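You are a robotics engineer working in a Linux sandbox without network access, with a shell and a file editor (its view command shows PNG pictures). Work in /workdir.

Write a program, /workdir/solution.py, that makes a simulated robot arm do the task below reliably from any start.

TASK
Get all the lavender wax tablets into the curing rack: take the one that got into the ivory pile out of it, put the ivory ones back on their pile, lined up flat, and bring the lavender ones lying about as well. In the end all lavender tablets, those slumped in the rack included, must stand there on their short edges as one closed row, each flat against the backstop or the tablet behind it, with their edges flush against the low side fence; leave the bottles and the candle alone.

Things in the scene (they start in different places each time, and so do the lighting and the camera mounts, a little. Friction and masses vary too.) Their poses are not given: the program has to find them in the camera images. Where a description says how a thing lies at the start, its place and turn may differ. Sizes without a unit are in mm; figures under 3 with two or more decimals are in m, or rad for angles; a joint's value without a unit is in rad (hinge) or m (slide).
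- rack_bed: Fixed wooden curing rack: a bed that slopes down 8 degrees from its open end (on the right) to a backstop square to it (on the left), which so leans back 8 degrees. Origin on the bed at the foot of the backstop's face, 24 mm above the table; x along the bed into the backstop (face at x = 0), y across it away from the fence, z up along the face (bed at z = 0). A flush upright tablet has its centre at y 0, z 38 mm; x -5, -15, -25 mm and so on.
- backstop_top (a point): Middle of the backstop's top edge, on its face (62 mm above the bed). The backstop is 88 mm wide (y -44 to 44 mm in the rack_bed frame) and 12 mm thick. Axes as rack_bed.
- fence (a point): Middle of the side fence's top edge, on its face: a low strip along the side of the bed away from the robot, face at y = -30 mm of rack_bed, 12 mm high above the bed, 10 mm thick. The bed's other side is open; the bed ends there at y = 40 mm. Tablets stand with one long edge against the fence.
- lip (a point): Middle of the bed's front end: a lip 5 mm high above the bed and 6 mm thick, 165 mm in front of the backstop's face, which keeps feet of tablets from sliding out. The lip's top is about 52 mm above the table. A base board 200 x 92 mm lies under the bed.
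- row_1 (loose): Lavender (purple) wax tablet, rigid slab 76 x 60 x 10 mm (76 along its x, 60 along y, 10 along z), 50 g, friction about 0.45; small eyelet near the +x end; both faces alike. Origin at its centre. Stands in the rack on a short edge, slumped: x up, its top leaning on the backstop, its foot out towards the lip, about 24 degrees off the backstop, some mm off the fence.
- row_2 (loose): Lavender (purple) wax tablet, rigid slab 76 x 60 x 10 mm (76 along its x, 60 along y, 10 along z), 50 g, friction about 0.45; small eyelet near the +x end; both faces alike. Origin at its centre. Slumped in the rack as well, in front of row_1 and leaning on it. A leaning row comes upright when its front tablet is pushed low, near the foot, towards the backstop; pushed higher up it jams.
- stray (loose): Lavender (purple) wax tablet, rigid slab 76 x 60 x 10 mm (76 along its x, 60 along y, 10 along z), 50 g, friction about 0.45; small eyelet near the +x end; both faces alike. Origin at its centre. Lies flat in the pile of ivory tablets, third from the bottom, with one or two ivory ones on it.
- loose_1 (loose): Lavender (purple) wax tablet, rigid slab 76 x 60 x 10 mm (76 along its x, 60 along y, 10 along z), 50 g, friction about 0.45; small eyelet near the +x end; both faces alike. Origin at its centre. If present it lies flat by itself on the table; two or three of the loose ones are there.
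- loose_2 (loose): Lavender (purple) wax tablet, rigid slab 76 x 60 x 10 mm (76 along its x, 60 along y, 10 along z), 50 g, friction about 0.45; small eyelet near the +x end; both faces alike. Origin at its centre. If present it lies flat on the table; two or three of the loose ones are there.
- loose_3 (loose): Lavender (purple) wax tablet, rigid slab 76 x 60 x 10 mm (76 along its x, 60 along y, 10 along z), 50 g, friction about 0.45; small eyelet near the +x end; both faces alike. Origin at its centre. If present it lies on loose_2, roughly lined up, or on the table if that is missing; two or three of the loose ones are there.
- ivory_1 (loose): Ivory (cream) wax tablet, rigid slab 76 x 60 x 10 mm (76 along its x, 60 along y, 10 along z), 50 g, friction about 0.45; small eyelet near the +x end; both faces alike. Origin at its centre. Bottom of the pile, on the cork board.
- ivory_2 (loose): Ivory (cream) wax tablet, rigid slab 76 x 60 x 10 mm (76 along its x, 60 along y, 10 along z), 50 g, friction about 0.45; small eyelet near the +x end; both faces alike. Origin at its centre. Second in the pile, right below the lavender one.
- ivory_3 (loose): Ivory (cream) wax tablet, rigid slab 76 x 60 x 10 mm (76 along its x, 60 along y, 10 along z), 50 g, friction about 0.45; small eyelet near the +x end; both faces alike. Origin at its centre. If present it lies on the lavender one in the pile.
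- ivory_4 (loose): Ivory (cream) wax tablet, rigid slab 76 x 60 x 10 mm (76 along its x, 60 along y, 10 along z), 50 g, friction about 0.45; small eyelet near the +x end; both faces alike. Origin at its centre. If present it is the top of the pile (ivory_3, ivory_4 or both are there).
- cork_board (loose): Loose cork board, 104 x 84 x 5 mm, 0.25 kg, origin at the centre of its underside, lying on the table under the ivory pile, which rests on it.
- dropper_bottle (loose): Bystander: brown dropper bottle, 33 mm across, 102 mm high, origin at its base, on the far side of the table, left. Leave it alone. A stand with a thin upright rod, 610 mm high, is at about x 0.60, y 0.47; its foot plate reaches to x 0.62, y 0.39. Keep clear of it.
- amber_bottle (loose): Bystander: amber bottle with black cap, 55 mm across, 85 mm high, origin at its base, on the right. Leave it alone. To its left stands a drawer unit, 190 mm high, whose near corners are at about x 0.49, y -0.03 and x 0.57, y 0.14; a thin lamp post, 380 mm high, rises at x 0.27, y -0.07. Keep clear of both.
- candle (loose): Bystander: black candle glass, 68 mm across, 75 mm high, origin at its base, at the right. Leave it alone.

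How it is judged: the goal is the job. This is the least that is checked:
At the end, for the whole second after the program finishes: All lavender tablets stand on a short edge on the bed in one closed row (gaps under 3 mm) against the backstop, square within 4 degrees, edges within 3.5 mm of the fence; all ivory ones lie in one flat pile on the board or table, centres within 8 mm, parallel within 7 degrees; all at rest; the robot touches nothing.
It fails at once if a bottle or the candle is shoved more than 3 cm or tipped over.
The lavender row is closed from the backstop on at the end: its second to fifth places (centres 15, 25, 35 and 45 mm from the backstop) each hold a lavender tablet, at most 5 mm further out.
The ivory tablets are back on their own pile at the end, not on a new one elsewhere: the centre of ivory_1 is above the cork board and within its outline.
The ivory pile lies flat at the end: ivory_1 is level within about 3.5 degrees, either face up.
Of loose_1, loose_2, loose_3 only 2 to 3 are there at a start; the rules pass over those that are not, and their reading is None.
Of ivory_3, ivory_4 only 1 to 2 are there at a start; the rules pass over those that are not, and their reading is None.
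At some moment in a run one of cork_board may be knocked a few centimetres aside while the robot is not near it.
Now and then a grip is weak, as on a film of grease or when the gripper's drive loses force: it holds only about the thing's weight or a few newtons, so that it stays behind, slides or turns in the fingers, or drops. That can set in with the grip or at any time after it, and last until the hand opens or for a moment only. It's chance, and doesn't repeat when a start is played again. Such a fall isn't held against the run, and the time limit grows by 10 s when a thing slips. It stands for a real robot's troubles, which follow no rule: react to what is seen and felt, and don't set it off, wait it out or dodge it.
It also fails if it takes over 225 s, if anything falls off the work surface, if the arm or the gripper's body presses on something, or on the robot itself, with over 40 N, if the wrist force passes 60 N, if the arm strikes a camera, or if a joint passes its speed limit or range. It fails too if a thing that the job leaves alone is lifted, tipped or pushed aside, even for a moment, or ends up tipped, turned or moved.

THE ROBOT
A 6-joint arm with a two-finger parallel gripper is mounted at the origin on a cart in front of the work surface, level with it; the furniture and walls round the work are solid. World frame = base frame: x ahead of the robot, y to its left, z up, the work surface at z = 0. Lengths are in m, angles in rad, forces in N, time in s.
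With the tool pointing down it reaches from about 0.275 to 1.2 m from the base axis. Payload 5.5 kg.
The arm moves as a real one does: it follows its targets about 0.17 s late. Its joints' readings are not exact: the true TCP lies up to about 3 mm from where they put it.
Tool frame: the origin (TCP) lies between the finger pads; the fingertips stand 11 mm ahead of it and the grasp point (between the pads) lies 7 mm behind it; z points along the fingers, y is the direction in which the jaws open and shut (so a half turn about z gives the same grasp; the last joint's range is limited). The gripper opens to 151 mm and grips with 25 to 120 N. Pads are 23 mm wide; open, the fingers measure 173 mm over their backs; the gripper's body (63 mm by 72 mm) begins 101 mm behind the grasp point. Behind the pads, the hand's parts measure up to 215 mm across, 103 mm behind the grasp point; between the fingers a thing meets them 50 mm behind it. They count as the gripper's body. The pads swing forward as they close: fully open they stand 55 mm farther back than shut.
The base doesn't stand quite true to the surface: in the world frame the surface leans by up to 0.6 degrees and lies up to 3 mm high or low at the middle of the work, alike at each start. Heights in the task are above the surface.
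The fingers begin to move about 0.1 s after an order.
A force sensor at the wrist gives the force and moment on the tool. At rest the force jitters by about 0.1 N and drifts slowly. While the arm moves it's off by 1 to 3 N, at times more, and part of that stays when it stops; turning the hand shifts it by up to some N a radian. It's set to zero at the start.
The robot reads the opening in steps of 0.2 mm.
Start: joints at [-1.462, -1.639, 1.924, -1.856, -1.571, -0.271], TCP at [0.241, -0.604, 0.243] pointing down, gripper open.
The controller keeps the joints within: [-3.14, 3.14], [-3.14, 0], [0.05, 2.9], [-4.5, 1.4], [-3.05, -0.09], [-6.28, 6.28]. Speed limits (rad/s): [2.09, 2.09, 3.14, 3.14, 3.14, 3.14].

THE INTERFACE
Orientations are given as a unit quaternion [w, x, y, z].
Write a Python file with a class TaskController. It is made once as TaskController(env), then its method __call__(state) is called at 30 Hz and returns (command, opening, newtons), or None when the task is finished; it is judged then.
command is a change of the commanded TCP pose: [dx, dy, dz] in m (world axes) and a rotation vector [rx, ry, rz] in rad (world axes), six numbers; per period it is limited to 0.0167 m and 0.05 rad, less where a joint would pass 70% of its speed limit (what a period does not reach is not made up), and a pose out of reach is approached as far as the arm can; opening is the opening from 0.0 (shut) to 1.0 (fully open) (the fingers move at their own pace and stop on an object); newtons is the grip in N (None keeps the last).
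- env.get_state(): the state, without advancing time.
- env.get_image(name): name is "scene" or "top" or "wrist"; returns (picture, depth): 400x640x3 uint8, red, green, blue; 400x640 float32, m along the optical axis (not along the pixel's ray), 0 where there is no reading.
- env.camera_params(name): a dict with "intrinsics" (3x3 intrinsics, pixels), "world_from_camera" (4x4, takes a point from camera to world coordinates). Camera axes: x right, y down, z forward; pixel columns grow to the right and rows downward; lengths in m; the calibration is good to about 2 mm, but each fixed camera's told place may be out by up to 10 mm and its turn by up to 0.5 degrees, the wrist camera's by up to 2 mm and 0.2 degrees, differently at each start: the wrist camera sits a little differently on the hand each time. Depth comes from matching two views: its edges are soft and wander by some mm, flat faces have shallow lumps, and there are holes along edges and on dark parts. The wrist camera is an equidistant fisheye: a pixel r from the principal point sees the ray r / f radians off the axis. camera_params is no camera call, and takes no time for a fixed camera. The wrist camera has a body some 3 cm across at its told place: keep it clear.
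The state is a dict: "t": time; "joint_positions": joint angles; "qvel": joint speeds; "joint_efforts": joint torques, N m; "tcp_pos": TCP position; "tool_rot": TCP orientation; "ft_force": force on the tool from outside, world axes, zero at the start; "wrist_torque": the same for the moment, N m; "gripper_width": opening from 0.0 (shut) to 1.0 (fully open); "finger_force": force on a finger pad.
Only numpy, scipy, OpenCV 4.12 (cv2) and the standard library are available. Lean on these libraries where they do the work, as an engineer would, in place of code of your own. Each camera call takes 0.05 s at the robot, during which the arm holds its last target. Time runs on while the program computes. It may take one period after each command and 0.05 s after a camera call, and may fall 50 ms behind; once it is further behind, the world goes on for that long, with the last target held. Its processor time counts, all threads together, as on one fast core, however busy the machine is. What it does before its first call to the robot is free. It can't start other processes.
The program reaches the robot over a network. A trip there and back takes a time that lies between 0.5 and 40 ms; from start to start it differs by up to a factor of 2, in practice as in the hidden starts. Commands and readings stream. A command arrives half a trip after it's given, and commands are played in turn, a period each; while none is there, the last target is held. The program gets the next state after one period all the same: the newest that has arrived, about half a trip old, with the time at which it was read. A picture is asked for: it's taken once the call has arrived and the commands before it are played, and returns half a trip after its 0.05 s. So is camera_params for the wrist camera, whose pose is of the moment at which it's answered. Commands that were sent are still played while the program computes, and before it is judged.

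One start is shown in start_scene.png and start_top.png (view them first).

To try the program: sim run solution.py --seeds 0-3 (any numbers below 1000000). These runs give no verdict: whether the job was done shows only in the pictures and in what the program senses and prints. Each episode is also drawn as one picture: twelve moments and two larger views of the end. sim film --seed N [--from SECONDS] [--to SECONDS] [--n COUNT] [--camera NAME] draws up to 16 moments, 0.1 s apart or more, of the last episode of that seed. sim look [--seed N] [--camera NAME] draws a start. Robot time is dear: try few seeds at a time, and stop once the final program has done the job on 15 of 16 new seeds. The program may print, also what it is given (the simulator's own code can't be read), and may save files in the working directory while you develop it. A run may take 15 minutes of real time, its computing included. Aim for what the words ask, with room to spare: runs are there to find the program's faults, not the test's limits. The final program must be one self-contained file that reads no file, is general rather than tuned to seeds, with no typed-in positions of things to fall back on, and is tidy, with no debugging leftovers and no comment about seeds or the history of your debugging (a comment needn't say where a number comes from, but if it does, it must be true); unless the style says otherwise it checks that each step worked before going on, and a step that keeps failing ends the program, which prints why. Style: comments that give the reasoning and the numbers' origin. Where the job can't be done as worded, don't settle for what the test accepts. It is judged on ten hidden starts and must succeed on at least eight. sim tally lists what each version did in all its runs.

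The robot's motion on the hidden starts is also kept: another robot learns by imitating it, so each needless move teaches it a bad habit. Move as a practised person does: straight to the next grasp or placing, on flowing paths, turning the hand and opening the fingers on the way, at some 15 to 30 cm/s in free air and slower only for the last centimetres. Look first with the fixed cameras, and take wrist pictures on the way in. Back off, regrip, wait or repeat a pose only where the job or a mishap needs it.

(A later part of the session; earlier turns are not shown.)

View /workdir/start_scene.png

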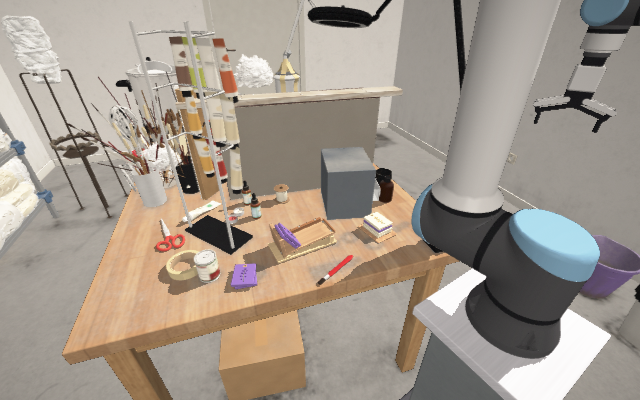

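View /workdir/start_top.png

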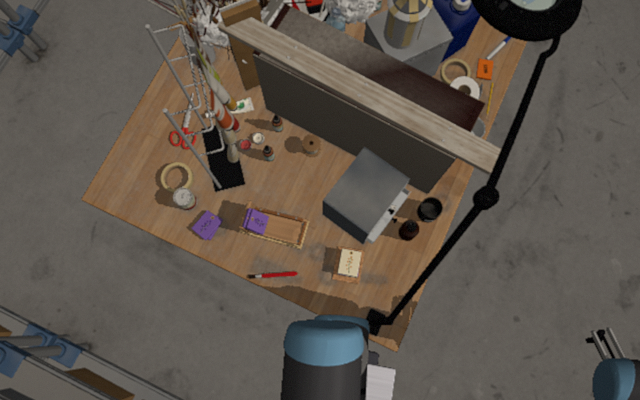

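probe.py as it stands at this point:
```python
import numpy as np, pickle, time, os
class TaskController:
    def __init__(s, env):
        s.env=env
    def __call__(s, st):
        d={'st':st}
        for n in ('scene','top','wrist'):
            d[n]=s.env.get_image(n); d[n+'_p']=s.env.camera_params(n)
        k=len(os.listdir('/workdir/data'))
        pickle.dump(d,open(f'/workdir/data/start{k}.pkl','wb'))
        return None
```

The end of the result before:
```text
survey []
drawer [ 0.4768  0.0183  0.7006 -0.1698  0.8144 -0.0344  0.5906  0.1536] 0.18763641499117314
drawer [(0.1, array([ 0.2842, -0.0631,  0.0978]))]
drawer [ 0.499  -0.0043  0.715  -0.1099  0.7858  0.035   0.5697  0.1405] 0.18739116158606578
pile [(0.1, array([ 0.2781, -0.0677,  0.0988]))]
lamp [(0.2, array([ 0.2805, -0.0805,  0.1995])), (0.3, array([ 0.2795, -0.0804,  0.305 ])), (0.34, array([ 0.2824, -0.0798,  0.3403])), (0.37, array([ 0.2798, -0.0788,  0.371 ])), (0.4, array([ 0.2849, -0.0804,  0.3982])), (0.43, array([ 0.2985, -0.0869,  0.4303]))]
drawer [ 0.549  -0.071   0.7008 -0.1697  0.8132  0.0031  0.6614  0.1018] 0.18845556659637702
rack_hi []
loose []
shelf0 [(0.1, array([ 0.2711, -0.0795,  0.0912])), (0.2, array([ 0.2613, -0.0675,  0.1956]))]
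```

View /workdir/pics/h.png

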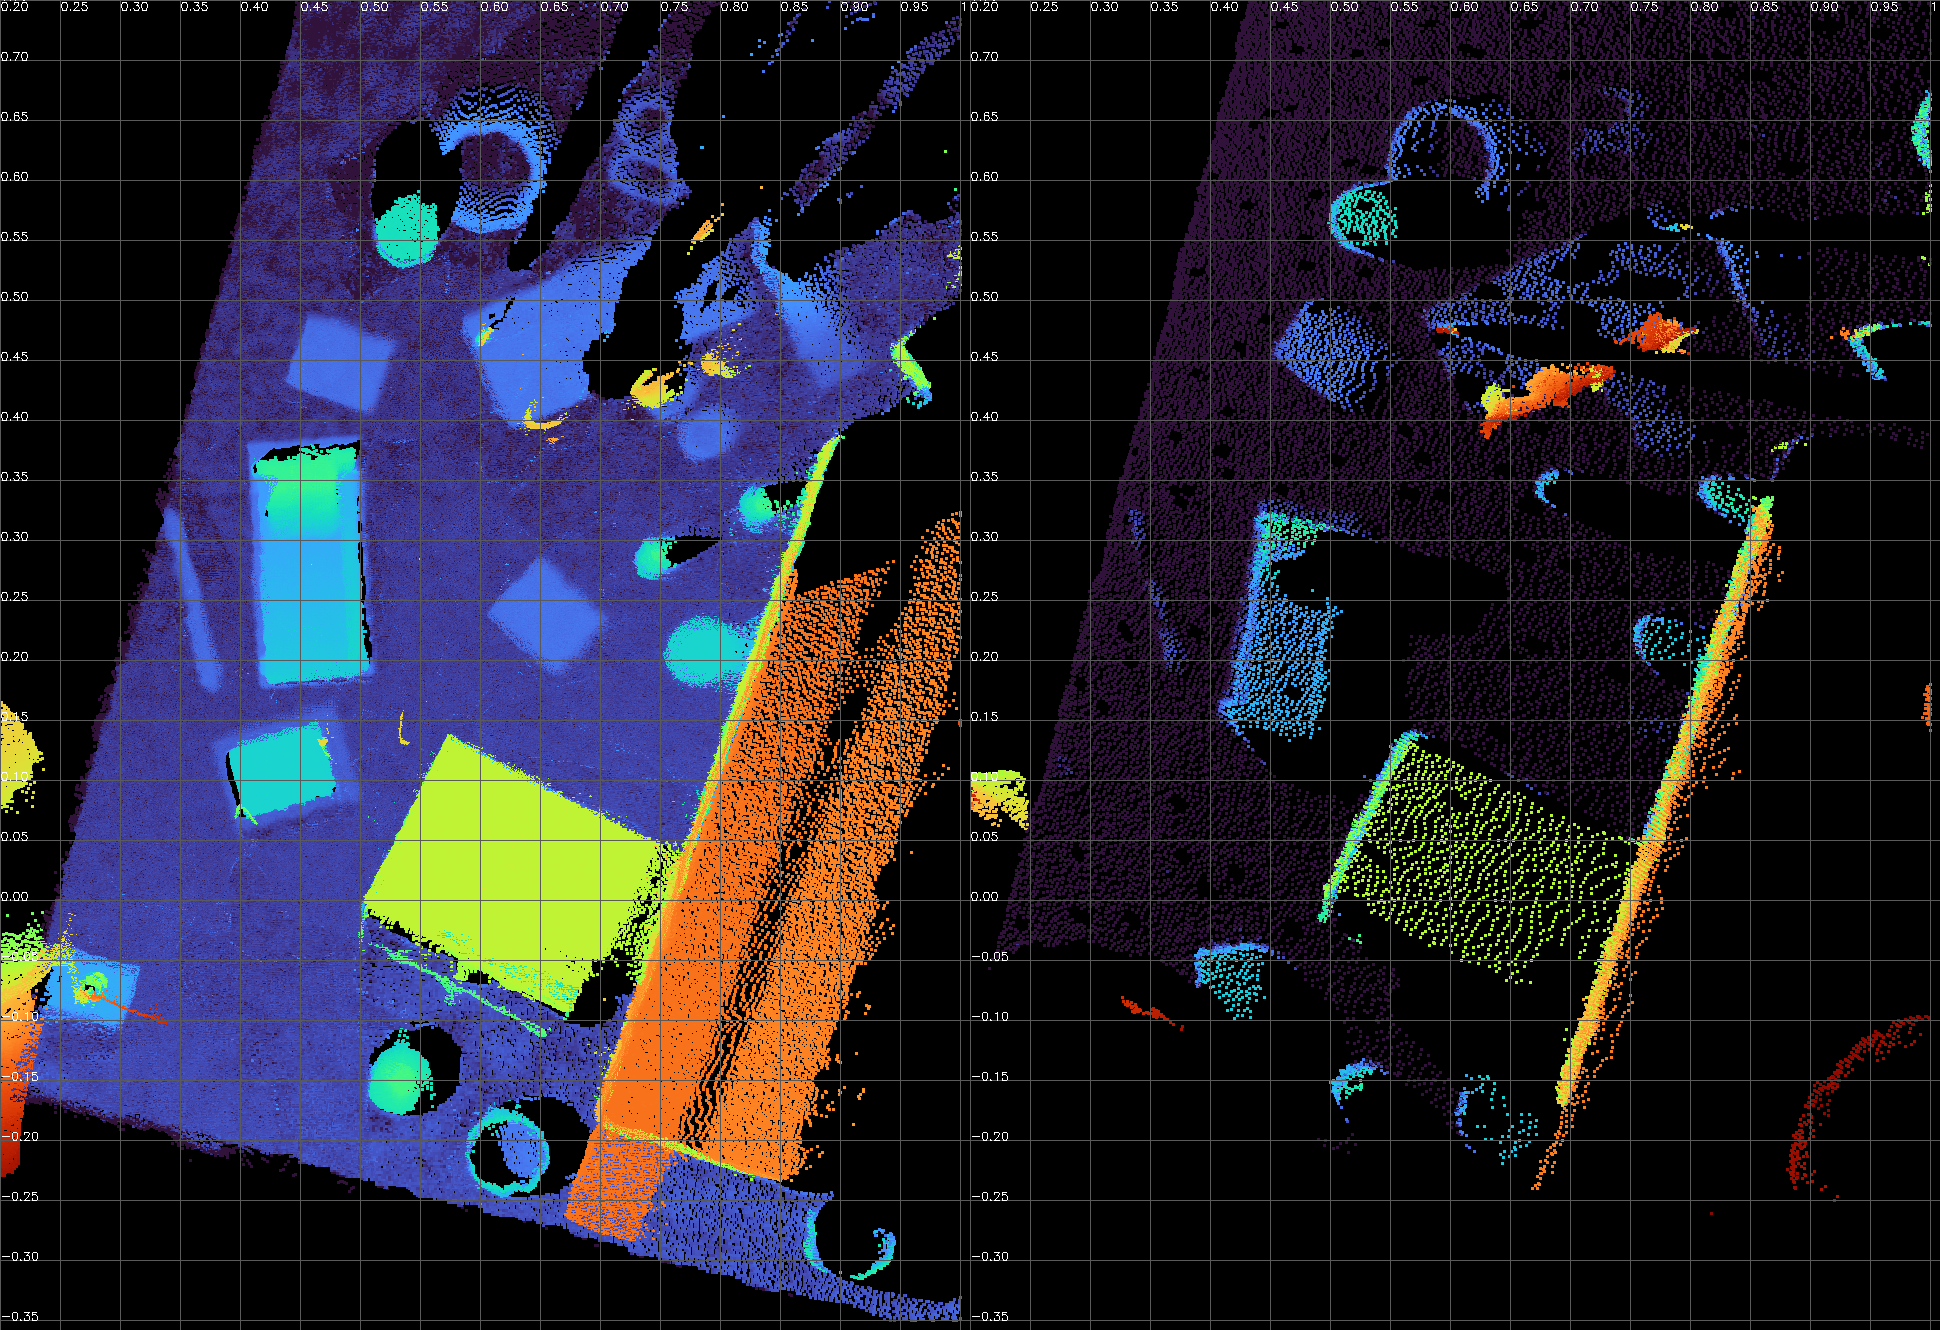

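```bash
cd /workdir; cat > p1.py <<'E'
"""Rack the lavender wax tablets and restore the ivory pile.

A tablet lying flat has to turn 82 degrees to stand in the rack. The lamp post and
the shelving behind the robot leave the hand only some 20 degrees of tilt at the rack,
so each tablet is taken across its width with the hand tilted one way, and leant on
the slumped row with the hand tilted the other way. One push at the foot then brings
the whole row upright, and a finger nudges what is off the fence against it.

The pile is too hemmed in for a steep hand. The stray is lifted off together with
the ivory tablets on it and set down on a free spot; those go straight back, and the
stray is racked like the others.

Downward contact is stiff (measured: about 50 N/mm), so heights come from the wrist
camera and things are let go about 1 mm above their place. Sideways the arm gives
(6 to 8 N/mm), so the pushes end by feel.

Lengths are in m and angles in rad; a pose is a 4x4 matrix.
"""
from collections import namedtuple
from dataclasses import dataclass

import cv2
import numpy as np
from scipy.interpolate import BSpline
from scipy.optimize import minimize
from scipy.spatial.transform import Rotation

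MM = 0.001
DEG = np.pi / 180
PERIOD = 1 / 30
UP = np.array([0.0, 0.0, 1.0])

# Sizes from the task description.
LENGTH, WIDTH, THICK = 76 * MM, 60 * MM, 10 * MM
BOARD_THICK = 5 * MM
BELOW_STRAY = 2
BED_SLOPE, BED_HEIGHT = 8 * DEG, 24 * MM
FULL_OPENING, HALF_PAD = 151 * MM, 11.5 * MM


class Setback(Exception):
    """A step did not work; the scene is looked over and the job goes on."""


# ---------------------------------------------------------------- geometry

def frame(position=(0, 0, 0), rotvec=(0, 0, 0)):
    pose = np.eye(4)
    pose[:3, :3] = cv2.Rodrigues(np.array(rotvec, float))[0]
    pose[:3, 3] = position
    return pose


def shifted(pose, offset):
    moved = pose.copy()
    moved[..., :3, 3] += offset
    return moved


def to_world(pose, points):
    return points @ pose[:3, :3].T + pose[:3, 3]


def to_local(pose, points):
    return (points - pose[:3, 3]) @ pose[:3, :3]


def unit(vectors):
    return vectors / (np.linalg.norm(vectors, axis=-1, keepdims=True) + 1e-12)


def frame_on(position, normal, along=(1, 0, 0)):
    """The pose with z along `normal` and x as near to `along` as can be."""
    y = unit(np.cross(normal, along))
    pose = frame(position)
    pose[:3, :3] = np.column_stack([np.cross(y, normal), y, normal])
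    return pose


def angle_between(a, b):
    cosine = (np.sum(a[..., :3, :3] * b[..., :3, :3], axis=(-1, -2)) - 1) / 2
    return np.arccos(np.clip(cosine, -1, 1))


Box = namedtuple("Box", "pose half")


def box_in(pose, low, high):
    low, high = np.array(low, float), np.array(high, float)
    return Box(pose @ frame((low + high) / 2), (high - low) / 2)


def block(a, b, depth, height):
    """An upright block whose face runs from a to b, solid to the left of that line."""
    dx, dy = np.subtract(b, a)
    return box_in(frame((*a, 0), UP * np.arctan2(dy, dx)),
                  (0, 0, -0.05), (np.hypot(dx, dy), depth, height))


def bar(a, b, radius):
    span = np.subtract(b, a)
    return box_in(frame_on(a, unit(span)), (-radius, -radius, 0),
                  (radius, radius, np.linalg.norm(span)))


def gap_to(boxes, points):
    """Signed distance from each point to the nearest of the boxes."""
    columns = np.ascontiguousarray(points.reshape(-1, 3).T, np.float32)
    nearest = np.full(columns.shape[1], 1.0, np.float32)
    for pose, half in boxes:
        axes = pose[:3, :3].T
        over = np.abs(np.float32(axes) @ columns - np.float32(axes @ pose[:3, 3])[:, None])
        over -= np.float32(half)[:, None]
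        inside = np.minimum(over.max(axis=0), 0)
        np.maximum(over, 0, out=over)
        np.minimum(nearest, np.sqrt((over * over).sum(axis=0)) + inside, out=nearest)
    return nearest.reshape(points.shape[:-1])


# The furniture of the work cell. Drawer unit, stand and lamp post are from the task
# description; their depths, the back wall, the lamp's slanted arm and the shelving
# behind the robot (which the elbow can reach) were measured with the depth cameras.
DRAWERS = block((0.572, 0.141), (0.487, -0.033), 0.23, 0.19)
STAND = block((0.583, 0.490), (0.622, 0.385), 0.25, 0.61)
BACK_WALL = block((0.880, 0.400), (0.660, -0.270), 0.30, 0.39)
SHELVING = block((-0.271, 0.062), (0.016, 1.135), 0.40, 0.68)
LAMP_POST = bar((0.273, -0.071, 0), (0.273, -0.071, 0.38), 0.009)
LAMP_ARM = [bar((0.275, -0.075, 0.38), (0.480, -0.143, 0.79), 0.010),
            bar((0.460, -0.135, 0.79), (0.780, -0.260, 0.65), 0.020)]
FURNITURE = [DRAWERS, STAND, BACK_WALL, LAMP_POST]


# ---------------------------------------------------------------- the robot's shape

POINTING_DOWN = frame(rotvec=(np.pi, 0, 0))
# UR10e link lengths; the last runs from the wrist's centre to the TCP.
SHOULDER, UPPER_ARM, FOREARM, WRIST_SIDE, WRIST_DROP, WRIST_TO_TCP = (
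    0.181, 0.613, 0.571, 0.174, 0.120, 0.3885)
JOINT_SPEEDS = np.array([2.09, 2.09, 3.14, 3.14, 3.14])


def to_poses(states):
    """Paths are planned in states: position, tilt about x and y, and unwrapped yaw."""
    flat = states.reshape(-1, 6)
    tilt = Rotation.from_rotvec(flat[:, 3:] * [1, 1, 0]).as_matrix()
    cos, sin = np.cos(flat[:, 5, None]), np.sin(flat[:, 5, None])
    poses = np.tile(np.eye(4), (len(flat), 1, 1))
    poses[:, :3, 0] = cos * tilt[:, :, 0] + sin * tilt[:, :, 1]
    poses[:, :3, 1] = sin * tilt[:, :, 0] - cos * tilt[:, :, 1]
    poses[:, :3, 2] = -tilt[:, :, 2]
    poses[:, :3, 3] = flat[:, :3]
    return poses.reshape(*states.shape[:-1], 4, 4)


def to_state(pose, near_yaw):
    back = -pose[:3, 2]
    tilt = unit(np.cross(UP, back)) * np.arccos(np.clip(back[2], -1, 1))
    x = frame(rotvec=-tilt)[:3, :3] @ pose[:3, 0]
    yaw = near_yaw + (np.arctan2(x[1], x[0]) - near_yaw + np.pi) % (2 * np.pi) - np.pi
    if abs(yaw) > 5.2:  # The last joint is about the first minus the yaw, and ends at 6.28.
        yaw -= 2 * np.pi * np.sign(yaw)
    return np.array([*pose[:3, 3], *tilt[:2], yaw])


def arm_at(poses):
    """Inverse kinematics: the first five joints, spheres that cover the arm, their
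    radii, and whether each pose is well inside the joints' ranges."""
    tool = poses[:, :3, 2]
    wrist3 = poses[:, :3, 3] - WRIST_TO_TCP * tool
    radius = np.maximum(np.hypot(wrist3[:, 0], wrist3[:, 1]), WRIST_SIDE)
    pan = np.arctan2(wrist3[:, 1], wrist3[:, 0]) - np.arcsin(WRIST_SIDE / radius)
    out = np.column_stack([np.cos(pan), np.sin(pan), 0 * pan])
    side = np.column_stack([-np.sin(pan), np.cos(pan), 0 * pan])
    bend = -np.arccos(np.clip((tool * side).sum(1), -1, 1))
    pitch = np.arctan2(-(tool * out).sum(1), -tool[:, 2]) - np.pi / 2
    drop = -np.sin(pitch)[:, None] * out - np.cos(pitch)[:, None] * UP
    wrist2 = wrist3 - WRIST_DROP * drop
    wrist1 = wrist2 - WRIST_SIDE * side
    x, z = (wrist1 * out).sum(1), wrist1[:, 2] - SHOULDER
    fold = np.arccos(np.clip((x * x + z * z - UPPER_ARM ** 2 - FOREARM ** 2)
                             / (2 * UPPER_ARM * FOREARM), -1, 1))
    lift = -np.arctan2(z, x) - np.arctan2(FOREARM * np.sin(fold),
                                          UPPER_ARM + FOREARM * np.cos(fold))
    upper = np.cos(lift)[:, None] * out - np.sin(lift)[:, None] * UP
    elbow = SHOULDER * UP + UPPER_ARM * upper
    fore = (wrist1 - elbow) / FOREARM
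    links = [(elbow + 0.176 * side, -0.20 * upper, 0.062, 5),
             (elbow + 0.050 * side, 0.09 * side, 0.060, 3),
             (elbow + 0.039 * side, 0.12 * fore, 0.046, 3),
             (wrist1 + 0.039 * side, -0.25 * fore, 0.046, 5),
             (wrist1 + 0.009 * side, 0.16 * side, 0.048, 6),
             (wrist2 - 0.030 * drop, 0.16 * drop, 0.048, 6),
             (wrist3 + 0.040 * tool, 0.08 * tool, 0.048, 3)]
    centres = np.concatenate([start[:, None] + np.linspace(0, 1, n)[:, None] * span[:, None]
                              for start, span, _, n in links], axis=1)
    radii = np.concatenate([[r] * n for _, _, r, n in links])
    # Folding the elbow by at most 2.62 keeps the wrist 0.3 m from the shoulder.
    reachable = (radius > 0.25) & (fold > 0.35) & (fold < 2.62) & (bend > -2.8) & (bend < -0.35)
    return np.column_stack([pan, lift, fold, pitch - lift - fold, bend]), centres, radii, reachable


def tip_ahead(opening):
    """How far the fingertips stand ahead of the TCP. They swing on 80 mm links, which
    gives the task's 11 mm when shut and 55 mm less when fully open."""
    return 11 * MM - 80 * MM + np.sqrt((80 * MM) ** 2 - (opening / 2 + 0.5 * MM) ** 2)


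def hand_spheres(opening):
    """Rows of x, y, z, radius in the tool frame: the fingers, and the rest of the hand."""
    y, z = opening / 2 / MM, tip_ahead(opening) / MM
    finger = [(x, y + dy, z, 0) for x in (-11.5, 0, 11.5) for dy in (0, 10)]
    finger += [(x, y + 5, z - dz, 5.5) for x in (-6, 6) for dz in (10, 24)]
    finger += [(0, y + 12, z - 45, 12)]
    knuckle, pivot = np.array([0, y + 19, z - 64, 17]), np.array([0, 20, -130, 22])
    rest = list(np.linspace(knuckle, pivot, 4)) + [(0, 10, -dz, 35) for dz in (165, 200, 235)]
    camera = [(81, 9, -211, 24), (55, 5, -228, 24)]
    finger, rest = (np.vstack([half, np.multiply(half, [1, -1, 1, 1])]) for half in (finger, rest))
    return finger * MM, np.vstack([rest, camera]) * MM


def face_points(columns, rows, inset):
    """A grid over a tablet's middle plane."""
    x, y = np.meshgrid(np.linspace(-1, 1, columns) * (LENGTH / 2 - inset),
                       np.linspace(-1, 1, rows) * (WIDTH / 2 - inset))
    return np.column_stack([x.ravel(), y.ravel(), 0 * x.ravel()])


@dataclass
class Load:
    """Tablets in the hand; `pose` is that of the top one in the tool frame."""
    pose: np.ndarray
    count: int
    lavender: bool

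    @property
    def span(self):
        return WIDTH if abs(self.pose[1, 1]) > 0.7 else LENGTH

    def spheres(self):
        lowest = face_points(4, 3, THICK / 2) - UP * THICK * (self.count - 1)
        return np.column_stack([to_world(self.pose, lowest), np.full(len(lowest), THICK / 2)])


# ---------------------------------------------------------------- planning

# (Least, wanted) room for the fingers and their load, the rest of the hand, and the arm.
ROOM_AT_WORK = np.array([(0.2, 1), (4, 18), (7, 30)]) * MM
ROOM_ON_WAY = np.array([(3, 18), (4, 22), (6, 28)]) * MM
BLOCKED = 100.0
SPEED, TURN_RATE, RAMP = 0.28, 1.3, 0.4


def crowding(poses, opening, boxes, load=None, room=ROOM_AT_WORK, lamp_cost=1.0):
    """What each pose costs for being near things, in seconds of detour worth taking to
    avoid it; BLOCKED or more if it has less than the least room. The lamp's slanted arm
    hangs over the pile's part of the table, where the wrist cannot always stay out of it;
    the task bars only the post, so the slanted arm merely has a price."""
    _, arm, arm_radii, reachable = arm_at(poses)
    fingers, rest = hand_spheres(opening)
    if load is not None:
        fingers = np.vstack([fingers, load.spheres()])
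    spheres = np.vstack([fingers, rest])
    hand = (poses[:, :3, :3] @ spheres[:, :3].T + poses[:, :3, 3:]).transpose(0, 2, 1)
    hand_gaps = gap_to(boxes + FURNITURE, hand) - spheres[:, 3]
    gaps = np.column_stack([hand_gaps[:, :len(fingers)].min(1), hand_gaps[:, len(fingers):].min(1),
                            (gap_to(FURNITURE + [SHELVING], arm) - arm_radii).min(1)])
    lack = np.maximum(room[:, 1] - gaps, 0) / (room[:, 1] - room[:, 0])
    lamp = np.minimum((gap_to(LAMP_ARM, arm) - arm_radii).min(1),
                      (gap_to(LAMP_ARM, hand) - spheres[:, 3]).min(1))
    return (1.5 * (lack ** 2).sum(1) + BLOCKED * ((lack > 1).any(1) | ~reachable)
            + lamp_cost * np.clip(1 - lamp / (25 * MM), 0, 2))


def spline_basis(count, samples):
    knots = np.r_[[0] * 3, np.linspace(0, 1, count - 2), [1] * 3]
    return BSpline(knots, np.eye(count), 3)(samples)


def step_times(states):
    """Seconds from state to state at full speed."""
    steps = np.diff(states, axis=-2) / np.repeat([SPEED, TURN_RATE], 3)
    return np.linalg.norm(steps, axis=-1)


def plan_path(head, tail, cost_of, rng):
    """A cubic spline from the control states `head` to those of `tail`, by two free ones
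    that are found by the cross-entropy method. A head or tail of four states fixes the
    first or last span: the way out of a grasp or into it, checked when that is chosen."""
    count = len(head) + 2 + len(tail)
    span = 1 / (count - 3)
    straight = np.linspace(head[-1], tail[0], 4)[1:3]
    distance = np.linalg.norm(tail[0][:3] - head[-1][:3])
    duration = step_times(np.array([head[-1], tail[0]]))[0]
    basis = spline_basis(count, np.linspace(span * (len(head) > 1), 1 - span * (len(tail) > 1),
                                            int(np.clip(8 + 6 * duration, 10, 40))))

    def judge(vias):
        ends = [np.broadcast_to(end, (len(vias), *np.shape(end))) for end in (head, tail)]
        paths = basis @ np.concatenate([ends[0], vias, ends[1]], axis=1)
        cost = cost_of(to_poses(paths).reshape(-1, 4, 4)).reshape(len(vias), -1)
        return step_times(paths).sum(1) + cost.mean(1) + 0.5 * cost.max(1), cost

    lifts = np.r_[0, np.geomspace(0.01, 0.05 + 0.9 * distance, 9)]
    vias = straight + lifts[:, None, None] * np.r_[UP, 0, 0, 0]
    scores, costs = judge(vias)
    spread = np.tile([0.03, 0.03, 0.02, 0.12, 0.12, 0.15], (2, 1)) * np.clip(duration, 0.4, 2)
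    for generation in range(12):
        order = np.argsort(scores)[:6]
        vias, scores, costs = vias[order], scores[order], costs[order]
        excess = costs[0].max() - max(costs[0][0], costs[0][-1])
        if costs[0].max() < BLOCKED and (generation >= 4 or excess < 0.15):
            return spline_basis(count, np.linspace(0, 1, 160)) @ np.vstack([head, vias[0], tail])
        # Most of the noise is common to both free states, which keeps the bow simple.
        noise = rng.normal(size=(24, 1, 6)) + 0.6 * rng.normal(size=(24, 2, 6))
        trial = vias[:3].mean(0) + spread * noise * (1 if scores[0] > BLOCKED / 2 else 0.75 ** generation)
        vias, scores, costs = (np.concatenate(pair) for pair in
                               zip((vias, scores, costs), (trial, *judge(trial))))
    raise Setback("found no free path")


def timed(path, gentle_start=False, gentle_end=False):
    """One state per period along the path, within the limits on speed and acceleration."""
    joints = arm_at(to_poses(path))[0]
    steps = np.maximum(step_times(path), (np.abs(np.diff(joints, axis=0)) / JOINT_SPEEDS).max(1) / 0.5)
    steps = np.maximum(steps, 1e-6)
    velocity = np.diff(path[:, :3], axis=0) / steps[:, None]
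    swerve = np.linalg.norm(np.diff(velocity, axis=0), axis=1) / steps[1:]
    pace = np.r_[0, np.minimum(1, np.sqrt(1.2 / (swerve + 1e-9))), 0]  # At most 1.2 m/s^2 in bends.
    along = np.r_[0, np.cumsum(steps)]
    if gentle_start:
        pace = np.minimum(pace, 0.15 + 6 * along)
    if gentle_end:
        pace = np.minimum(pace, 0.06 + 4.5 * (along[-1] - along))
    for i in range(len(steps)):
        pace[i + 1] = min(pace[i + 1], np.sqrt(pace[i] ** 2 + 2 * steps[i] / RAMP))
    for i in reversed(range(len(steps))):
        pace[i] = min(pace[i], np.sqrt(pace[i + 1] ** 2 + 2 * steps[i] / RAMP))
    times = np.r_[0, np.cumsum(2 * steps / (pace[1:] + pace[:-1]))]
    ticks = np.linspace(0, times[-1], int(times[-1] / PERIOD) + 2)[1:]
    return np.column_stack([np.interp(ticks, times, column) for column in path.T])


# ---------------------------------------------------------------- seeing

class View:
    """One picture, with each pixel's point in the world and the colour cues."""

    def __init__(self, picture, camera, intrinsics, rays, fisheye):
        rgb, self.depth = picture
        self.camera, self.intrinsics, self.fisheye = camera, intrinsics, fisheye
        self.points = cv2.transform(rays * self.depth[..., None], np.float32(camera[:3]))
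        # Ratios of the channels hardly change in a shadow; the 8 tames noise in the dark.
        self.shade = cv2.LUT(rgb, np.log(np.arange(256, dtype=np.float32) + 8))
        red, green, blue = cv2.split(self.shade)
        self.redness = red - green
        self.bright = green > np.log(45)
        self.lavender = (np.minimum(red, blue) - green > 0.11) & (blue > np.log(45))

    @staticmethod
    def rays(intrinsics, fisheye):
        """Each pixel's ray at a depth of 1."""
        rows, columns = np.mgrid[:400, :640]
        x = (columns - intrinsics[0, 2]) / intrinsics[0, 0]
        y = (rows - intrinsics[1, 2]) / intrinsics[1, 1]
        radius = np.hypot(x, y) + 1e-9
        scale = np.tan(radius) / radius if fisheye else 1
        return np.float32(np.dstack([x * scale, y * scale, np.ones_like(x)]))

    def project(self, points):
        """Pixel columns, pixel rows and depths of a 2-D array of world points."""
        x, y, z = np.moveaxis(to_local(self.camera, points), -1, 0)
        radius = np.hypot(x, y) + 1e-9
        scale = np.arctan2(radius, z) / radius if self.fisheye else 1 / z
        (fx, _, cx), (_, fy, cy) = self.intrinsics[:2]
        return np.float32(cx + fx * x * scale), np.float32(cy + fy * y * scale), z

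    def sound(self):
        """The pixels whose depth is not smeared by a step nearby."""
        kernel = np.ones((3, 3), np.uint8)
        highest = cv2.dilate(self.depth, kernel)
        lowest = cv2.erode(np.where(self.depth > 0, self.depth, highest), kernel)
        return (self.depth > 0) & (highest - lowest < 0.02 * self.depth)


def thinned(points, most):
    return points[::max(1, len(points) // most)]


def find_plane(points, rng, tolerance=2 * MM, allowed=None):
    """The pose of the plane with the most points (RANSAC), or None."""
    points = np.float64(thinned(points, 1500))
    if len(points) < 60:
        return None
    a, b, c = points[rng.integers(len(points), size=(3, 200))]
    normals = unit(np.cross(b - a, c - a))
    near = np.abs(points @ normals.T - (a * normals).sum(1)) < tolerance
    votes = near.sum(0) * (np.linalg.norm(normals, axis=1) > 0.5)
    if allowed is not None:
        votes = votes * allowed(normals)
    if votes.max() < 50:
        return None
    inliers = points[near[:, votes.argmax()]]
    for _ in range(3):
        centre = inliers.mean(0)
        axes = np.linalg.eigh(np.cov(inliers.T))[1].T
        inliers = points[np.abs((points - centre) @ axes[0]) < tolerance]
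    return frame_on(centre, axes[0] * np.copysign(1, axes[0][2]), axes[2])


def fit_face(view, mask, plane):
    """Fit a tablet's face to the masked pixels on a plane. Returns the tablet's pose and
    the shares of the face that the picture confirms and contradicts."""
    if to_local(plane, view.camera[:3, 3])[2] < 0:
        plane = plane @ POINTING_DOWN
    reach = 84  # The plane is sampled at 1 mm.
    y, x = np.mgrid[-reach:reach + 1, -reach:reach + 1] * MM
    u, v, depth = view.project(to_world(plane, np.dstack([x, y, 0 * x])))
    seen = cv2.remap(view.depth, u, v, cv2.INTER_NEAREST)
    coloured = cv2.remap(np.uint8(mask), u, v, cv2.INTER_NEAREST) > 0
    on = coloured & ((np.abs(seen - depth) < 3.5 * MM) | (seen == 0))
    off = ~on & (seen > depth - 6 * MM)  # Anything nearer merely hides the plane.
    evidence = cv2.GaussianBlur(np.float32(on) - np.float32(off), (0, 0), 1.5)

    coarse, best = np.ascontiguousarray(evidence[::2, ::2]), (-np.inf,)
    for degrees in range(0, 180, 6):
        turn = cv2.getRotationMatrix2D((reach / 2, reach / 2), degrees, 1)
        turned = cv2.warpAffine(coarse, turn, coarse.shape)
        # Counting the rim against a fit keeps it off two tablets that lie side by side.
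        inner, outer = (cv2.boxFilter(turned, -1, size, normalize=False, borderType=cv2.BORDER_CONSTANT)
                        for size in ((37, 29), (43, 35)))
        _, score, _, place = cv2.minMaxLoc(1.3 * inner - 0.3 * outer)
        if score > best[0]:
            best = (score, *(2 * cv2.invertAffineTransform(turn) @ (*place, 1)), degrees)

    grid = np.float32(face_points(38, 30, MM)[None, :, :2] / MM)

    def sampled(image, fit):
        cos, sin = np.cos(fit[2] * DEG), np.sin(fit[2] * DEG)
        places = cv2.transform(grid, np.array([[cos, -sin, fit[0]], [sin, cos, fit[1]]]))
        return float(cv2.remap(image, places, None, cv2.INTER_LINEAR).mean())

    start = np.array(best[1:])
    fit = minimize(lambda fit: -sampled(evidence, fit), start, method="Nelder-Mead",
                   options={"initial_simplex": start + 2 * np.eye(4, 3), "xatol": 0.1, "maxfev": 120}).x
    pose = plane @ frame(((fit[0] - reach) * MM, (fit[1] - reach) * MM, -THICK / 2), UP * fit[2] * DEG)
    return pose, sampled(np.float32(on), fit), sampled(np.float32(off), fit)


def find_tablets(view, mask, rng, least_seen):
    """Poses of the tablets whose faces show in the mask."""
    count, labels, stats, _ = cv2.connectedComponentsWithStats(np.uint8(mask))
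    found = []
    for label in 1 + np.flatnonzero(stats[1:count, cv2.CC_STAT_AREA] > 200):
        points = thinned(view.points[(labels == label) & (view.depth > 0)], 3000)
        enough = max(60, 0.15 * len(points))
        for _ in range(3):
            plane = find_plane(points, rng) if len(points) > enough else None
            if plane is None:
                break
            pose, on, off = fit_face(view, mask, plane)
            is_face = on > least_seen and off < 0.16
            if is_face and all(np.linalg.norm(pose[:3, 3] - other[:3, 3]) > 8 * MM for other in found):
                found.append(pose)
            if is_face:
                points = points[gap_to([Box(pose, np.array([LENGTH, WIDTH, THICK]) / 2)], points) > 4 * MM]
            else:
                points = points[np.abs(to_local(plane, points)[:, 2]) > 3 * MM]
    return found


def outline(box, eye):
    """The edges of a box that are seen against the background: (start, end, outward)."""
    eye = to_local(box.pose, eye)
    edges = []
    for along in range(3):
        for signs in ((1, 1), (1, -1), (-1, 1), (-1, -1)):
            corner = np.insert(signs, along, 0)
            if np.count_nonzero(corner * eye > box.half) == 1:
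                ends = (corner + np.outer([-0.9, 0.9], np.eye(3)[along])) * box.half
                edges.append((*to_world(box.pose, ends), box.pose[:3, :3] @ corner))
    return edges


def fit_edges(view, signal, pose, edges, reach, least_step, doubt, usable=None):
    """Move `pose` so that `edges` (in the world) fall where `signal` steps down outwards.
    `doubt` is how far it may be off along and about its own axes. Returns the new pose
    and the number of edge points that agree with it."""
    points, normals = [], []
    for start, end, outward in edges:
        row = np.linspace(start, end, 3 + int(np.linalg.norm(end - start) / (2.5 * MM)))
        normal = unit(np.cross(end - start, row - view.camera[:3, 3]))
        points.append(row)
        normals.append(normal * np.sign(normal @ outward)[:, None])
    points, normals = np.vstack(points), np.vstack(normals)
    offsets = np.arange(-reach, reach, 0.1 * MM)
    u, v, depth = view.project(points[:, None] + offsets[:, None] * normals[:, None])
    profile = cv2.remap(signal, u, v, cv2.INTER_LINEAR, borderMode=cv2.BORDER_REPLICATE)
    profile = cv2.GaussianBlur(profile, (0, 1), 4, borderType=cv2.BORDER_REPLICATE)
    step = profile[:, :-20] - profile[:, 20:]
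    good = step.max(1) > least_step
    if usable is not None:
        seen = cv2.remap(view.depth, u, v, cv2.INTER_NEAREST)
        covered = ((seen > 0) & (seen < depth - 20 * MM)) | (cv2.remap(np.uint8(usable), u, v, cv2.INTER_NEAREST) == 0)
        good &= ~covered.any(1)
    # The step's place is the middle of its peak, taken above 70 % of the peak's height.
    peak = np.maximum(step - 0.7 * step.max(1, keepdims=True), 0) + 1e-12
    measured = (peak @ offsets[10:-10] / peak.sum(1))[good]
    arms, directions = to_local(pose, points[good]), normals[good] @ pose[:3, :3]
    rows = np.hstack([directions, np.cross(arms, directions)]) * doubt
    change, noise = np.zeros(6), 0.4 * MM
    for softness in (8, 4, 2, 1, 1, 1):
        weights = 1 / (1 + ((measured - rows @ change) / (softness * noise)) ** 2) / noise ** 2
        change = np.linalg.solve(rows.T * weights @ rows + np.eye(6), rows.T * weights @ measured)
    agreeing = np.count_nonzero(np.abs(measured - rows @ change) < 2 * noise)
    return pose @ frame(*np.split(change * doubt, 2)), agreeing


# Edges of the fully open hand's +y half in the tool frame, in mm, measured as the mean
# of 30 wrist pictures: start, end and outward direction.
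HAND_EDGES = np.array([[(11, 83.3, -52), (11, 83.3, -74), (0, 1, 0)],
                       [(8, 74.5, -46), (-6, 74.5, -46), (0, -1, 0)],
                       [(11, 79, -47), (11, 81.5, -47), (0, 0, 1)],
                       [(11, 50, -95), (11, 31, -101), (0, 0, 1)],
                       [(16, 1, -125), (16, 5, -125), (0, 0, 1)]]) * MM


def calibrate_mount(view, tool):
    """The correction to the wrist camera's told pose (in the camera's frame) that puts
    the open fingers where the picture shows them."""
    edges = np.concatenate([HAND_EDGES, HAND_EDGES * [1, -1, 1]])
    darkness = -np.exp(view.shade[..., 1])
    told = moved = view.camera
    for reach in (4 * MM, 2 * MM):
        hand = moved @ np.linalg.inv(told) @ tool
        in_world = [(*to_world(hand, edge[:2]), hand[:3, :3] @ edge[2]) for edge in edges]
        moved, agreeing = fit_edges(view, darkness, moved, in_world, reach, 12,
                                    np.repeat([1.5 * MM, 0.12 * DEG], 3))
    return np.linalg.inv(moved) @ told if agreeing > 40 else np.eye(4)
E
cat > t1.py <<'E'
from p1 import *
import pickle,time
np.set_printoptions(precision=2,suppress=True,linewidth=200)
def tp(st): return frame(st['tcp_pos'],Rotation.from_quat(st['tool_rot'],scalar_first=True).as_rotvec())
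C=[];res=[]
import p1
for k in range(30):
    d=pickle.load(open(f'data/start{k}.pkl','rb'));p=d['wrist_p'];K=p['intrinsics']
    rays=View.rays(K,True);t=time.time();v=View(d['wrist'],p['world_from_camera'],K,rays,True);t1=time.time()
    T=tp(d['st']);c=calibrate_mount(v,T);t2=time.time()
    tcp=to_local(v.camera,T[:3,3]);err=to_local(T,to_world(v.camera@c,tcp))
    C.append(np.r_[c[:3,3]*1e3,Rotation.from_matrix(c[:3,:3]).as_rotvec()/DEG,err*1e3]);print(C[-1],round(t1-t,3),round(t2-t1,3))
    v.camera=v.camera@c;r=[]
    for e in np.concatenate([HAND_EDGES, HAND_EDGES * [1, -1, 1]]):
        ee=(*to_world(T,e[:2]),T[:3,:3]@e[2]);m,n=fit_edges(v,-np.exp(v.shade[...,1]),T,[ee],2*MM,12,np.r_[np.abs(e[2])*1e3*3e-3,0,0,0]);r.append(to_local(T,m[:3,3])@e[2]*1e6)
    res.append(r)
print(np.mean(C,0),np.std(C,0));print(np.mean(res,0),np.std(res,0))
q=arm_at(T[None])[0];print(q,d['st']['joint_positions']);print(np.abs(to_poses(to_state(T,0))-T).max())
E
timeout 200 python3 t1.py
```

```text
[ 0.15 -0.43 -0.83  0.05 -0.03 -0.12  0.82  0.05 -0.6 ] 0.012 0.016
[ 0.5   0.82  0.65  0.05 -0.01 -0.03 -0.8   0.45  0.43] 0.016 0.012
[1.66 0.23 0.05 0.08 0.05 0.1  0.08 1.84 0.1 ] 0.013 0.012
[-0.03 -0.15  0.23  0.08 -0.    0.04  0.38 -0.04  0.38] 0.011 0.013
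[-0.06  2.48 -0.59  0.06 -0.01 -0.1  -1.98 -0.08 -1.25] 0.011 0.018
[ 0.44  1.85 -1.5   0.1   0.01  0.1  -0.9   0.45 -1.84] 0.013 0.012
[ 1.08  0.42 -0.01  0.09 -0.02 -0.13 -0.07  1.03 -0.02] 0.012 0.013
[ 0.    0.65  1.22  0.12 -0.03  0.02 -0.53 -0.11  1.14] 0.011 0.01
[-0.42  0.7   0.48 -0.   -0.01 -0.05 -0.83 -0.47  0.24] 0.013 0.012
[ 0.89  0.92  0.24  0.13  0.02  0.09 -0.46  0.94  0.14] 0.013 0.012
[ 1.57  0.03 -1.32  0.03  0.03 -0.01  0.48  1.7  -1.22] 0.012 0.012
[-0.22 -0.31 -1.18  0.07 -0.04 -0.07  0.89 -0.35 -0.94] 0.01 0.01
[ 0.65  1.04  1.35 -0.03  0.   -0.03 -1.52  0.66  0.92] 0.011 0.012
[-0.48  0.37  0.88 -0.08 -0.05 -0.07 -0.92 -0.69  0.61] 0.01 0.01
[ 0.05 -0.14  0.08 -0.04 -0.01 -0.03 -0.03  0.03  0.07] 0.012 0.012
[ 2.13  1.08  1.11  0.1   0.04 -0.01 -1.    2.29  0.87] 0.01 0.012
[ 0.73 -0.35  0.54  0.03 -0.01 -0.06  0.27  0.72  0.66] 0.012 0.014
[ 0.57  1.73  1.37  0.07  0.   -0.19 -1.86  0.62  0.85] 0.01 0.01
[ 0.15 -0.54  0.87  0.05 -0.03 -0.14  0.41  0.08  1.05] 0.009 0.009
[ 1.28  0.36 -0.04 -0.01  0.02 -0.17 -0.38  1.38 -0.17] 0.01 0.012
[ 0.48  0.89  0.53  0.07 -0.02 -0.02 -0.73  0.42  0.33] 0.012 0.01
[ 0.24  1.33  0.5   0.04  0.   -0.04 -1.27  0.25  0.12] 0.012 0.012
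[ 0.27  0.3  -0.94  0.01 -0.02  0.08  0.04  0.19 -0.97] 0.011 0.009
[ 0.22  0.11  1.18  0.09 -0.03 -0.17 -0.16  0.12  1.2 ] 0.016 0.015
[ 1.9   2.4  -0.33 -0.02  0.05  0.08 -2.25  2.08 -1.07] 0.01 0.011
[ 1.52 -0.12  0.01 -0.04  0.05  0.02 -0.03  1.73 -0.  ] 0.01 0.009
[ 0.94 -0.66 -0.09  0.06 -0.02 -0.19  0.86  0.91  0.2 ] 0.01 0.01
[-0.74  1.17 -0.68  0.03 -0.03 -0.03 -0.79 -0.84 -0.97] 0.01 0.009
[ 1.22  1.87 -0.51  0.03 -0.01 -0.06 -1.53  1.21 -1.03] 0.011 0.011
[ 0.4  -0.32  0.49  0.09 -0.01  0.1   0.48  0.35  0.69] 0.01 0.012
[ 0.57  0.59  0.13  0.04 -0.   -0.04 -0.44  0.56 -0.  ] [0.71 0.85 0.79 0.05 0.03 0.09 0.85 0.8  0.81]
[ 0.03  0.03 -0.12 -0.08  0.17  0.07  0.07 -0.17 -0.13  0.19] [0.04 0.05 0.21 0.07 0.05 0.05 0.04 0.32 0.07 0.08]
[[-1.46 -1.64  1.92 -1.86 -1.57]] [-1.46 -1.64  1.92 -1.86 -1.57 -0.27]
4.906095853433477e-12
```

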